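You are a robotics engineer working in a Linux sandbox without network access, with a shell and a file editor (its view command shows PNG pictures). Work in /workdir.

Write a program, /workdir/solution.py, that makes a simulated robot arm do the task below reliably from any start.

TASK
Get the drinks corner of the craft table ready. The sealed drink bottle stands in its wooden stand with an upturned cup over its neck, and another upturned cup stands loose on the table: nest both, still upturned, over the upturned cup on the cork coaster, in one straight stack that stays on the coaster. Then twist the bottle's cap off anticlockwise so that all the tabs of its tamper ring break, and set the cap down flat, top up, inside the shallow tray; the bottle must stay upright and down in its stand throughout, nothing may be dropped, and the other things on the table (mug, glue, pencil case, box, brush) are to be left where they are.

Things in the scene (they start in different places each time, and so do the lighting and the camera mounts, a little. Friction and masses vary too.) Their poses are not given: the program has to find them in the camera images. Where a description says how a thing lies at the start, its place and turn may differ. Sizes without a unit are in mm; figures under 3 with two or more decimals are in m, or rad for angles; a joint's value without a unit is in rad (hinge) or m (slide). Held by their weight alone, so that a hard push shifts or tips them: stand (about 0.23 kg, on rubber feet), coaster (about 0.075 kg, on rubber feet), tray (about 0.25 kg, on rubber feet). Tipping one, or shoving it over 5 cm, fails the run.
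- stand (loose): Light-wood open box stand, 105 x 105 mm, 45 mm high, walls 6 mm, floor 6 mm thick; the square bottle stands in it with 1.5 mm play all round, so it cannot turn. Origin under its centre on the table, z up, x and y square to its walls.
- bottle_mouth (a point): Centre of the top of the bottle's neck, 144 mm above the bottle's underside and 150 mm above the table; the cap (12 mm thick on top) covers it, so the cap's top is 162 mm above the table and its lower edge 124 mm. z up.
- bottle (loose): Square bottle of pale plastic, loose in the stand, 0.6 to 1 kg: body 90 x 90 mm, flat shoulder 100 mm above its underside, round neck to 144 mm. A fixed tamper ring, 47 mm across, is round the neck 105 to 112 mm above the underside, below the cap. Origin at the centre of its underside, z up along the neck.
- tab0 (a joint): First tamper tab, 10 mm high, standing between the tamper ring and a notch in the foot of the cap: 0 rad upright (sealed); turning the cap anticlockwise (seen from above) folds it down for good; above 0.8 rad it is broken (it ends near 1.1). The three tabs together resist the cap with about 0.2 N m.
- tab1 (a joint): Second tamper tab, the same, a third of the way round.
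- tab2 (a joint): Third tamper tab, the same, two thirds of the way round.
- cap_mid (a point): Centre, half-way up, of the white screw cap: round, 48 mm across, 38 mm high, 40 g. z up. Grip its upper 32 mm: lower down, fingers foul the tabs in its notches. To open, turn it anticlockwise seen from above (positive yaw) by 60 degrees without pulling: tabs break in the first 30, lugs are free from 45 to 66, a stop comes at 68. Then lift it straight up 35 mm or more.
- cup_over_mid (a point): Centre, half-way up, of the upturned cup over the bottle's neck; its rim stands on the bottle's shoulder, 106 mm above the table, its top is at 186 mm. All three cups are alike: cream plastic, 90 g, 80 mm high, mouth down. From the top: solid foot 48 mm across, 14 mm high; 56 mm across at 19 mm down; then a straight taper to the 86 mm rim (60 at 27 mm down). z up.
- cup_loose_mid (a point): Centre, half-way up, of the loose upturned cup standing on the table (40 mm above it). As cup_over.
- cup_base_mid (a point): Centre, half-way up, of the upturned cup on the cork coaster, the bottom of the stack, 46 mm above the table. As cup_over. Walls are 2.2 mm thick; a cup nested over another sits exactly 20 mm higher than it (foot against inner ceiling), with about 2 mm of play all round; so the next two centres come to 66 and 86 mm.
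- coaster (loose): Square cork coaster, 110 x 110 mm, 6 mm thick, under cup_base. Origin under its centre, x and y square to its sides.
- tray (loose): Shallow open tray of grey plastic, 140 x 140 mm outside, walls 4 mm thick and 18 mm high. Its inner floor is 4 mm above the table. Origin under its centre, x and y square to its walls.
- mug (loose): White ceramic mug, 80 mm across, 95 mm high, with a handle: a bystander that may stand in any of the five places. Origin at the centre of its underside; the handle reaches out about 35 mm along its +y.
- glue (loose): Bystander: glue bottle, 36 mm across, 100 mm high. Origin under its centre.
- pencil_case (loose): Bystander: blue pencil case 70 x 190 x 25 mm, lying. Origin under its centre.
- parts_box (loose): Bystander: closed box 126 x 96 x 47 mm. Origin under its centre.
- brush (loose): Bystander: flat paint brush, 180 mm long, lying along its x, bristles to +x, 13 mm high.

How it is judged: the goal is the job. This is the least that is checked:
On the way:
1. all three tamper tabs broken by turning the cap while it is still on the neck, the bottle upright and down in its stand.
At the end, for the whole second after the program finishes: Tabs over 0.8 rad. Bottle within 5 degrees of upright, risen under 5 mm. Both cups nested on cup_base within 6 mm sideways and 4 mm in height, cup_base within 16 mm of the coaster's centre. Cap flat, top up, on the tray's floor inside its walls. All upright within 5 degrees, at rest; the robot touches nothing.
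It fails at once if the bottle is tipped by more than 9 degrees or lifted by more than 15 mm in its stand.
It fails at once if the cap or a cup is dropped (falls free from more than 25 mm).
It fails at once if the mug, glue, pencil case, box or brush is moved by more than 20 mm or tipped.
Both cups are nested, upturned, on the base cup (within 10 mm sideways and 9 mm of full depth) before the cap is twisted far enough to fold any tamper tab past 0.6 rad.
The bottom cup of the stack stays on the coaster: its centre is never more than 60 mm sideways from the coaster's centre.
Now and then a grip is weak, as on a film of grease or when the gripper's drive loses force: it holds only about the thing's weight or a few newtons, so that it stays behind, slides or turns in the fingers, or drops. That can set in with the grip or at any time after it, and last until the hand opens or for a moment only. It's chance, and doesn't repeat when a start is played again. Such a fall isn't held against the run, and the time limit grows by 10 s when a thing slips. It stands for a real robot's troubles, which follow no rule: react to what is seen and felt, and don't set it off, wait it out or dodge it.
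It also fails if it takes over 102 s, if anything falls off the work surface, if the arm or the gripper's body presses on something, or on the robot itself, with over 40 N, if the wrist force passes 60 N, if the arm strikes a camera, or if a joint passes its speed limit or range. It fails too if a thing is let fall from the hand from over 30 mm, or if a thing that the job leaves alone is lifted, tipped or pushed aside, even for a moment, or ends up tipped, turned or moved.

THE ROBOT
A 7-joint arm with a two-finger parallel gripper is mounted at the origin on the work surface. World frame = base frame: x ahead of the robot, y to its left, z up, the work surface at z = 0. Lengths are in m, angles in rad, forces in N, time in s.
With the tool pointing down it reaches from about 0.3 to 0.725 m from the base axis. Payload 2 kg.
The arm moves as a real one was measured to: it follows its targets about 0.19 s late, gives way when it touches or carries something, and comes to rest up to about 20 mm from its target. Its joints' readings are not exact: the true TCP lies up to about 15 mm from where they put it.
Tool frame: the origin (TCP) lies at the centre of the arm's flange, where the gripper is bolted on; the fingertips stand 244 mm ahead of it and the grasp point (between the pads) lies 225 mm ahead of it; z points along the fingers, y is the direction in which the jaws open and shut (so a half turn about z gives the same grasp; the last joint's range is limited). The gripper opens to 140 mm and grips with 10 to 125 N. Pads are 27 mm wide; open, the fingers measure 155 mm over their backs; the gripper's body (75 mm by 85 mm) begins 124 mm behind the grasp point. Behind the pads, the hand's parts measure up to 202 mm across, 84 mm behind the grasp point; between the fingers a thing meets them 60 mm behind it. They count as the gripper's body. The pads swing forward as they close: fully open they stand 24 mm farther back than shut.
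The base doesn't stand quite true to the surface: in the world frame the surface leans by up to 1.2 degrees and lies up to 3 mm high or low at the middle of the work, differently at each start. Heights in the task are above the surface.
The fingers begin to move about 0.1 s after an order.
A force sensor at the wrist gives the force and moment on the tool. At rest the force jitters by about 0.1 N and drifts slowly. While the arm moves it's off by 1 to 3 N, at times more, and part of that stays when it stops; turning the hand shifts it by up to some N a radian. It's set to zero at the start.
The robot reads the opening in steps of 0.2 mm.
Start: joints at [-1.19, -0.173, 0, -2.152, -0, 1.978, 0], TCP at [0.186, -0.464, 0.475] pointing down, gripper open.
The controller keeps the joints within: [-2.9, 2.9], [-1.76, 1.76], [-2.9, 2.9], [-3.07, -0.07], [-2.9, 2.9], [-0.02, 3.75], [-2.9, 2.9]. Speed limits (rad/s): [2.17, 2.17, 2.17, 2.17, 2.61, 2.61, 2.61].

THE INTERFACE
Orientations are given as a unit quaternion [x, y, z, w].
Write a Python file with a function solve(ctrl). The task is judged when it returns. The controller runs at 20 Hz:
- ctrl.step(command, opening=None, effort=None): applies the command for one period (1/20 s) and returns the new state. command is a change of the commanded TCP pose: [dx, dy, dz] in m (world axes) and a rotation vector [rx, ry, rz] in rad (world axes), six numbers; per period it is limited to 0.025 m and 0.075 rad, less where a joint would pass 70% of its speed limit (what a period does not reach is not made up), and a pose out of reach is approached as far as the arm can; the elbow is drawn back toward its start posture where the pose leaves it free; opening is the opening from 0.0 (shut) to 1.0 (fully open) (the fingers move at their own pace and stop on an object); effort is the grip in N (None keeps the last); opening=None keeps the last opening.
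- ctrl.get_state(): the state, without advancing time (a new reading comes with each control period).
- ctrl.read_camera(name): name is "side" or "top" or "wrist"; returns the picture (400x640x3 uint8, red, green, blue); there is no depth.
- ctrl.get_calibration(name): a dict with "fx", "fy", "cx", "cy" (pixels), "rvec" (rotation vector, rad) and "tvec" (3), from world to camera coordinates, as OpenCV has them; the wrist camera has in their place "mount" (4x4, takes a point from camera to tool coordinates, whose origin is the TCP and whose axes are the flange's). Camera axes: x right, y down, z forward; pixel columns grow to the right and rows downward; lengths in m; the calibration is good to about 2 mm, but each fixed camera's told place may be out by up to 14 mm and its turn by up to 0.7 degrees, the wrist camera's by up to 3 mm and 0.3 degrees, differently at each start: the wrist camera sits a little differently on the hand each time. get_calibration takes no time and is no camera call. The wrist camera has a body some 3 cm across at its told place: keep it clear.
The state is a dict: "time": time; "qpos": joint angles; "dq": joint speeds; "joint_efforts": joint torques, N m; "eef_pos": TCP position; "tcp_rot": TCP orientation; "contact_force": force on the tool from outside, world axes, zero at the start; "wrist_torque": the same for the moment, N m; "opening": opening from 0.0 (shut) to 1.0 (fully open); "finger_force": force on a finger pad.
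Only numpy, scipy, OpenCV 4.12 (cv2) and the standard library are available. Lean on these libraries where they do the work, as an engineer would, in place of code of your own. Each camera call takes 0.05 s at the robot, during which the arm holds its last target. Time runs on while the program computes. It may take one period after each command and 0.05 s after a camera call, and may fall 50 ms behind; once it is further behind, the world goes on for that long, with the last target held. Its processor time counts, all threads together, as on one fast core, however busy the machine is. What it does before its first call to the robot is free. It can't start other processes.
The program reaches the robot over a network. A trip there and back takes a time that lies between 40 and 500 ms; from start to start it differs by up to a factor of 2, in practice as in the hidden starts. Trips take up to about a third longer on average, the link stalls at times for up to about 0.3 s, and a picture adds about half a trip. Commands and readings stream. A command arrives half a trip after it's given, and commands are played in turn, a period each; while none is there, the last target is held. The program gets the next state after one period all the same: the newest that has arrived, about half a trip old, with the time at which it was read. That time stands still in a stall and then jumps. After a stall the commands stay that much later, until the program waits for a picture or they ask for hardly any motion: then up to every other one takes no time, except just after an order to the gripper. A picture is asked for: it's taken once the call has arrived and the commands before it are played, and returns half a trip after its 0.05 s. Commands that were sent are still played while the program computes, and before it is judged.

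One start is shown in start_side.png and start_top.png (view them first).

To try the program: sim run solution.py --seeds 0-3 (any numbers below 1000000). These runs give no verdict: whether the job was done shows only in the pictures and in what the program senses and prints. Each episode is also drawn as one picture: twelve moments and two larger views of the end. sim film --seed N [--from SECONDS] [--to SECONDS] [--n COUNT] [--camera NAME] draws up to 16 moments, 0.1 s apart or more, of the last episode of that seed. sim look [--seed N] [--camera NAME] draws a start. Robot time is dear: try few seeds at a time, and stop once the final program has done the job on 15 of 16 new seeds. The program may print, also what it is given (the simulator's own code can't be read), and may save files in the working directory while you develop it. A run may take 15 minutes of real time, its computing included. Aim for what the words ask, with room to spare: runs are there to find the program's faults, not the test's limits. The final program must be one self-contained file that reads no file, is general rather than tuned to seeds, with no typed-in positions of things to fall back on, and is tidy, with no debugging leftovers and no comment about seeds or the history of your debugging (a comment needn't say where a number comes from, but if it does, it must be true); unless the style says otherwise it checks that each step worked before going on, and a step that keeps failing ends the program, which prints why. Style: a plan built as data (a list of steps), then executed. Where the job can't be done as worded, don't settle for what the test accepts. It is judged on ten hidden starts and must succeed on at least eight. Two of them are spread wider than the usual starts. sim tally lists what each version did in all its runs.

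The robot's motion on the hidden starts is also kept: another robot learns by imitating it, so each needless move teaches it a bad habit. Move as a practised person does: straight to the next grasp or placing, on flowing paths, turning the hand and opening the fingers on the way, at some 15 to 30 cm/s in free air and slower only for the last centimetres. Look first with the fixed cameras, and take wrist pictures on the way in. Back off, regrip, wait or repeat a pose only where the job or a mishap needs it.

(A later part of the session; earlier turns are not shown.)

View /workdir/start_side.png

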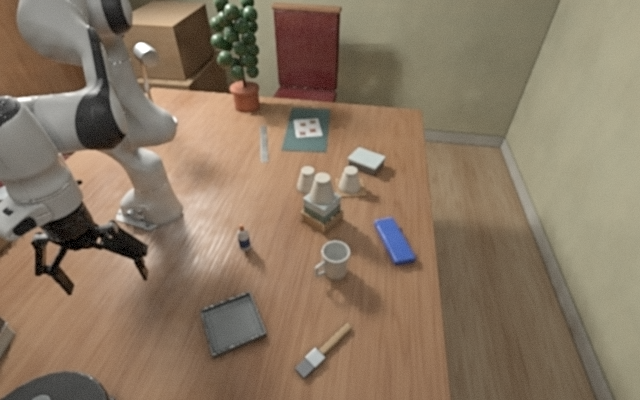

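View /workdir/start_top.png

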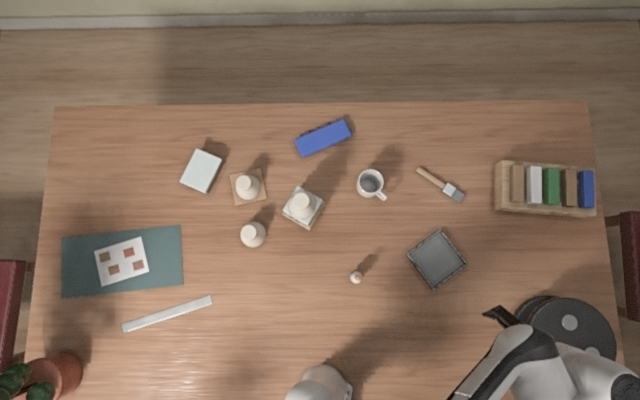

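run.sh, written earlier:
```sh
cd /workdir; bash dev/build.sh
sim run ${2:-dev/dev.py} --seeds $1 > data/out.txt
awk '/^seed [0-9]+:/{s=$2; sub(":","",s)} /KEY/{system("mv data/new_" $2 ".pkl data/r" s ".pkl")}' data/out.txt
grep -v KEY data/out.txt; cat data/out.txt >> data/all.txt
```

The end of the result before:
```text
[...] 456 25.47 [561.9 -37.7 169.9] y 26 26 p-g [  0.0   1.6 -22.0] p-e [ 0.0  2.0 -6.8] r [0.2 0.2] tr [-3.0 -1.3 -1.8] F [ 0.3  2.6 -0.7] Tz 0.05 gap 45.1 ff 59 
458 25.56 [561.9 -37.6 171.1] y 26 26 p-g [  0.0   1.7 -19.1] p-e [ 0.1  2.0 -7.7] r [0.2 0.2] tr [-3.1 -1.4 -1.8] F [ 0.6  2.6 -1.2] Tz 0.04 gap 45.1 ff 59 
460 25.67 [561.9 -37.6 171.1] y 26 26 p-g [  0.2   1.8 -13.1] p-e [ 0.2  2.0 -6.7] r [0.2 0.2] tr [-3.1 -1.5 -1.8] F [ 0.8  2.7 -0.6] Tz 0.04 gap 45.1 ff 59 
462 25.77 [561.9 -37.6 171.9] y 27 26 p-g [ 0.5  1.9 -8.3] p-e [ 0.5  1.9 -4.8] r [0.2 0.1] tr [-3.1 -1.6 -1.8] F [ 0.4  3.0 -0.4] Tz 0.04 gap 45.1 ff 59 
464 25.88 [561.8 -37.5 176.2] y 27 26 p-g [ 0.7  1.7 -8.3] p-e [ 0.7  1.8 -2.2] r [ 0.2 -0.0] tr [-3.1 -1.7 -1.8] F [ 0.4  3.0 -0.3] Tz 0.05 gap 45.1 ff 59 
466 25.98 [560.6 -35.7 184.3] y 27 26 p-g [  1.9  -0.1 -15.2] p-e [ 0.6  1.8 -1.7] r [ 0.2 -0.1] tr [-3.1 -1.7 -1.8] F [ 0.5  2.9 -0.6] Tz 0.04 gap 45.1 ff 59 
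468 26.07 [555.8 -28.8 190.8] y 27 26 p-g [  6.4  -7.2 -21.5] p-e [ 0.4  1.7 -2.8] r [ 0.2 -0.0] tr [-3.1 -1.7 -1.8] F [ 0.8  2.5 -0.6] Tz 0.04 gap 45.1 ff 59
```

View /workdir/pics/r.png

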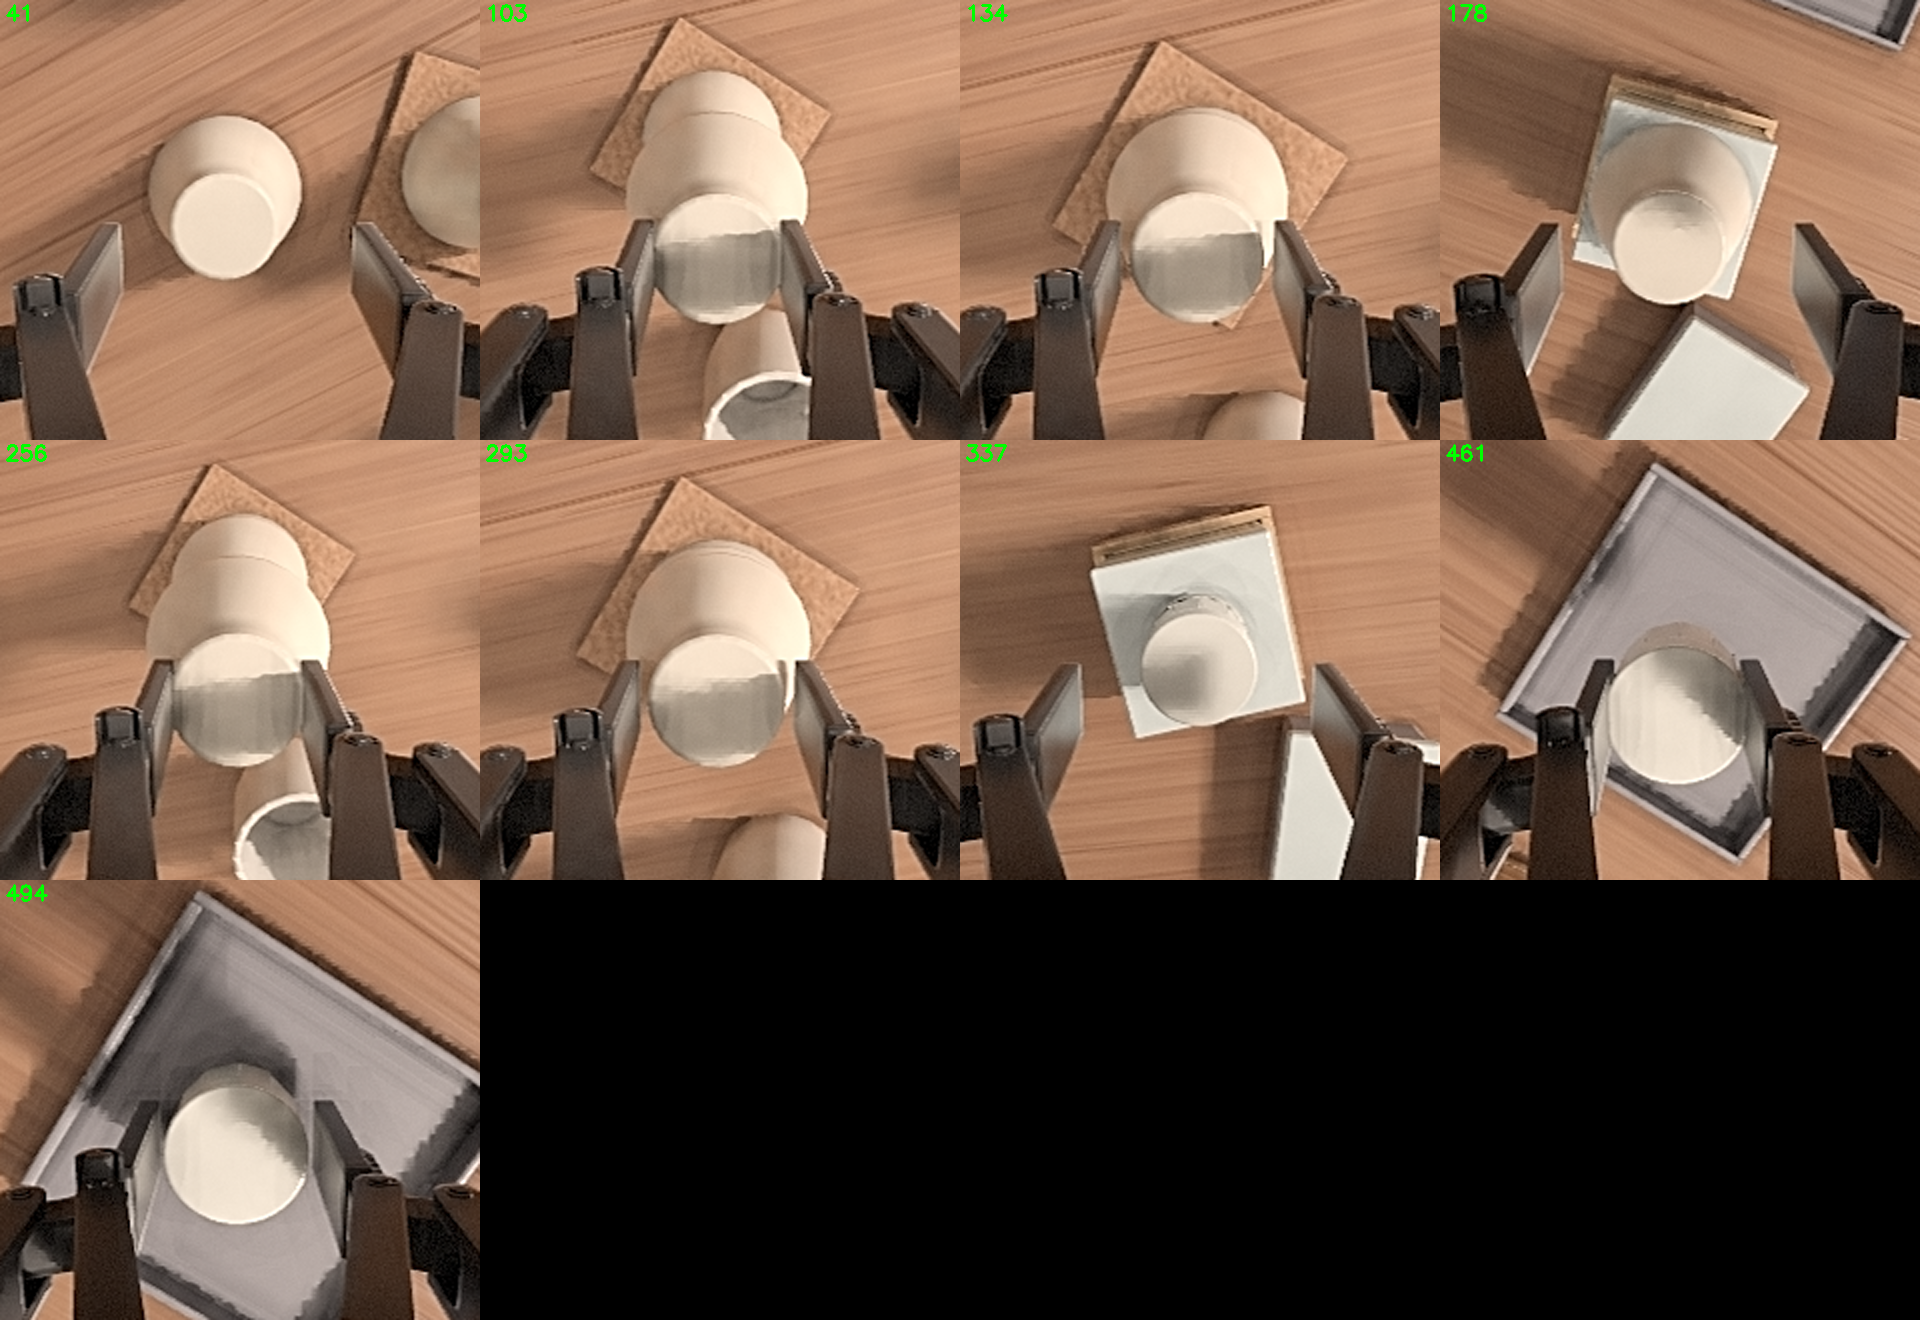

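```bash
cd /workdir; time bash dev/run.sh 5-16 | grep -E "^seed [0-9]+:|peaks|WEAK|FAIL|squeeze|Error|in hand|touch|cap shift" ; cat > dev/weak.py <<'E'
import pickle,sys,numpy as np
for sd in sys.argv[1:]:
    d=pickle.load(open(f'/workdir/data/r{sd}.pkl','rb')); closed=None; was=False; t0=0
    for i,(c,op,ef,s) in enumerate(d['log']):
        if op is not None:
            if op==0 and closed is None: closed=i; was=False; firm=False
            elif op>0: closed=None
        if closed is not None:
            f=s['finger_force']
            if f>30: firm=True
            w=f<25 and (firm or i>closed+12)
            if w!=was: print(sd,'step',i,'since close',i-closed,'weak' if w else 'firm again','ff %.1f gap %.1f'%(f,s['opening']*140))
            was=w
E
python3 dev/weak.py $(seq 1 16)
```

```text
seed 5: ran (32.78 s, 0.17 s of it while the program computed)
  peaks (forces smoothed over 0.04 s; joint_speed as a share of its limit): {'wrist_N': 5.97, 'joint_speed': 0.44}
      in hand [-2.1  0.1  6.2] [-0.2  0.3  0.0] 0.7764705882352941
      touch True [0.4 0.5 1.3]
      in hand [0.7 0.1 6.7] [ 0.1 -1.6 -0.0] 0.8888888888888888
      touch True [ 0.0 -0.4  0.3]
       cap shift [ 1.7  0.4 -3.5] tilt [-0.5  0.6]
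      touch True [-0.2 -1.2 -1.5]
seed 6: ran (37.03 s, 0.15 s of it while the program computed)
  peaks (forces smoothed over 0.04 s; joint_speed as a share of its limit): {'wrist_N': 6.04, 'joint_speed': 0.36}
      in hand [-0.2  0.4  8.8] [-0.4 -0.2  0.0] 0.9166666666666666
      touch True [ 0.1 -2.2 -0.2]
      in hand [-1.1  0.2  7.5] [-0.1 -0.4 -0.0] 0.8658536585365854
      touch True [-0.1  0.7 -1.2]
       cap shift [0.1 0.5 0.3] tilt [-0.8  0.8]
      touch True [ 0.7 -2.2  2.3]
seed 7: ran (30.12 s, 0.14 s of it while the program computed)
  peaks (forces smoothed over 0.04 s; joint_speed as a share of its limit): {'wrist_N': 5.7, 'joint_speed': 0.51}
      in hand [ 0.5  0.4 11.0] [ 0.2 -0.1 -0.0] 0.9397590361445783
      touch True [ 0.9 -0.0 -0.5]
      in hand [-0.4  0.3 10.7] [-0.1 -0.4  0.0] 0.9166666666666666
      touch True [-1.4  2.6 -1.4]
       cap shift [1.2 1.1 1.4] tilt [-2.1 -0.3]
      WEAK at 498 [ 0.2  0.9 -4.5]
      after squeeze 0.029184 2.514268085360527
    FAIL slipped
seed 8: ran (34.66 s, 0.15 s of it while the program computed)
  peaks (forces smoothed over 0.04 s; joint_speed as a share of its limit): {'wrist_N': 9.02, 'joint_speed': 0.35}
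      in hand [-4.2 -0.3  6.9] [ 0.4 -0.1  0.0] 0.8941176470588236
      touch True [ 0.3  1.2 -1.3]
      in hand [ 1.0 -0.3  7.3] [ 0.5 -0.2 -0.0] 0.8690476190476191
      touch True [-0.3 -0.7  1.0]
       cap shift [0.6 1.5 0.0] tilt [-1.2  1.1]
      touch True [-0.3 -2.2  3.4]
seed 9: ran (29.02 s, 0.16 s of it while the program computed)
  peaks (forces smoothed over 0.04 s; joint_speed as a share of its limit): {'wrist_N': 6.66, 'joint_speed': 0.48}
      in hand [-0.8  0.7  7.7] [-0.1  0.2  0.0] 0.8795180722891566
      touch True [0.7 0.1 0.2]
      in hand [ 0.3  0.7 10.0] [-0.5 -0.8 -0.0] 0.9156626506024096
      touch True [-1.2 -0.2 -1.2]
       cap shift [ 8.0 -5.8 -5.3] tilt [0.3 1.9]
      touch True [-0.6 -0.2 -4.6]
seed 10: ran (37.17 s, 0.14 s of it while the program computed)
  peaks (forces smoothed over 0.04 s; joint_speed as a share of its limit): {'wrist_N': 7.98, 'joint_speed': 0.42}
      in hand [-0.8 -0.2  9.1] [ 0.2 -0.6 -0.0] 0.8902439024390244
      touch True [ 0.2 -0.5 -0.7]
      in hand [-0.2 -0.1 10.0] [-0.0 -0.2 -0.0] 0.8554216867469879
      touch True [-0.1 -1.4  3.8]
       cap shift [ 1.6 -0.3 -1.9] tilt [-0.9  0.2]
      touch True [-0.8 -0.9 -1.0]
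seed 11: ran (38.3 s, 0.17 s of it while the program computed)
  peaks (forces smoothed over 0.04 s; joint_speed as a share of its limit): {'wrist_N': 7.05, 'joint_speed': 0.36}
      WEAK at 66 [ 2.5 -1.4 -7.2]
      after squeeze 0.047424 4.885128736495972
    FAIL slipped
      in hand [ 0.4 -0.3  5.6] [-0.0  0.4  0.0] 0.8192771084337349
      touch True [ 2.6  2.1 -1.1]
      in hand [0.4 0.2 7.5] [ 0.5 -0.4 -0.0] 0.7228915662650602
      touch True [-0.6  1.5  1.7]
       cap shift [2.3 2.0 0.1] tilt [-1.1  2.1]
      touch True [-0.3  1.4 -4.1]
seed 12: ran (31.5 s, 0.15 s of it while the program computed)
  peaks (forces smoothed over 0.04 s; joint_speed as a share of its limit): {'wrist_N': 3.87, 'joint_speed': 0.36}
      in hand [-0.8  0.7  8.5] [-0.2  0.3  0.0] 0.9397590361445783
      touch True [-0.4  1.0 -0.3]
      in hand [-0.5  0.7  8.0] [-0.2 -0.7 -0.0] 0.8554216867469879
      touch True [-0.1 -0.1 -1.0]
       cap shift [ 1.4 -0.2 -4.2] tilt [-1.4  2.3]
      touch True [-0.3 -0.8 -0.3]
seed 13: ran (40.96 s, 0.14 s of it while the program computed)
  peaks (forces smoothed over 0.04 s; joint_speed as a share of its limit): {'wrist_N': 9.34, 'joint_speed': 0.37}
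      in hand [-0.1  0.4  8.8] [-0.2  0.1  0.0] 0.891566265060241
      touch True [ 0.9  0.8 -0.5]
      in hand [0.3 0.4 8.1] [-0.4 -0.9 -0.0] 0.8292682926829268
      touch True [-0.0 -0.4 -1.5]
       cap shift [ 0.2  3.4 -4.2] tilt [-0.7  0.5]
      touch True [ 0.9 -2.4 -3.8]
seed 14: ran (30.18 s, 0.15 s of it while the program computed)
  peaks (forces smoothed over 0.04 s; joint_speed as a share of its limit): {'wrist_N': 7.45, 'joint_speed': 0.39}
      in hand [-1.8 -0.3  6.8] [0.3 0.9 0.0] 0.8795180722891566
      touch True [ 2.7  1.7 52.7]
      in hand [ 0.3 -0.3  9.3] [ 1.0 -1.2 -0.1] 0.9125
      touch False [ -0.0  -0.4 -11.9]
       cap shift [ 2.4 -0.1 -5.3] tilt [-0.9  2.2]
      touch True [-0.3 -2.5 -5.9]
seed 15: ran (31.68 s, 0.15 s of it while the program computed)
  peaks (forces smoothed over 0.04 s; joint_speed as a share of its limit): {'wrist_N': 5.38, 'joint_speed': 0.37}
      in hand [-0.2 -0.4  8.3] [0.1 0.4 0.0] 0.927710843373494
      touch True [-0.3  1.1  6.2]
      in hand [ 0.1 -0.3  5.5] [ 0.8 -1.0 -0.0] 0.8214285714285714
      touch True [-1.3  0.7  1.3]
       cap shift [ 2.6  0.7 -4.4] tilt [-1.3  0.5]
      touch True [-1.2 -3.0  3.2]
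seed 16: ran (31.77 s, 0.17 s of it while the program computed)
  peaks (forces smoothed over 0.04 s; joint_speed as a share of its limit): {'wrist_N': 7.7, 'joint_speed': 0.35}
      in hand [-1.4  0.1  6.7] [0.2 0.7 0.0] 0.8941176470588236
      touch True [-0.9  0.5 -1.7]
      in hand [1.2 0.1 7.5] [0.1 0.2 0.0] 0.8554216867469879
      touch True [-1.1  1.2 -0.4]
       cap shift [-0.2 -1.4 -1.1] tilt [-1.1  1.6]
      touch True [-1.0 -0.7  1.3]
7 step 440 since close 13 weak ff 18.1 gap 47.0
11 step 65 since close 13 weak ff 16.8 gap 46.5
14 step 260 since close 61 weak ff 15.9 gap 46.7
14 step 263 since close 64 firm again ff 44.4 gap 44.5

real	3m26.231s
user	0m0.079s
sys	0m0.042s
```

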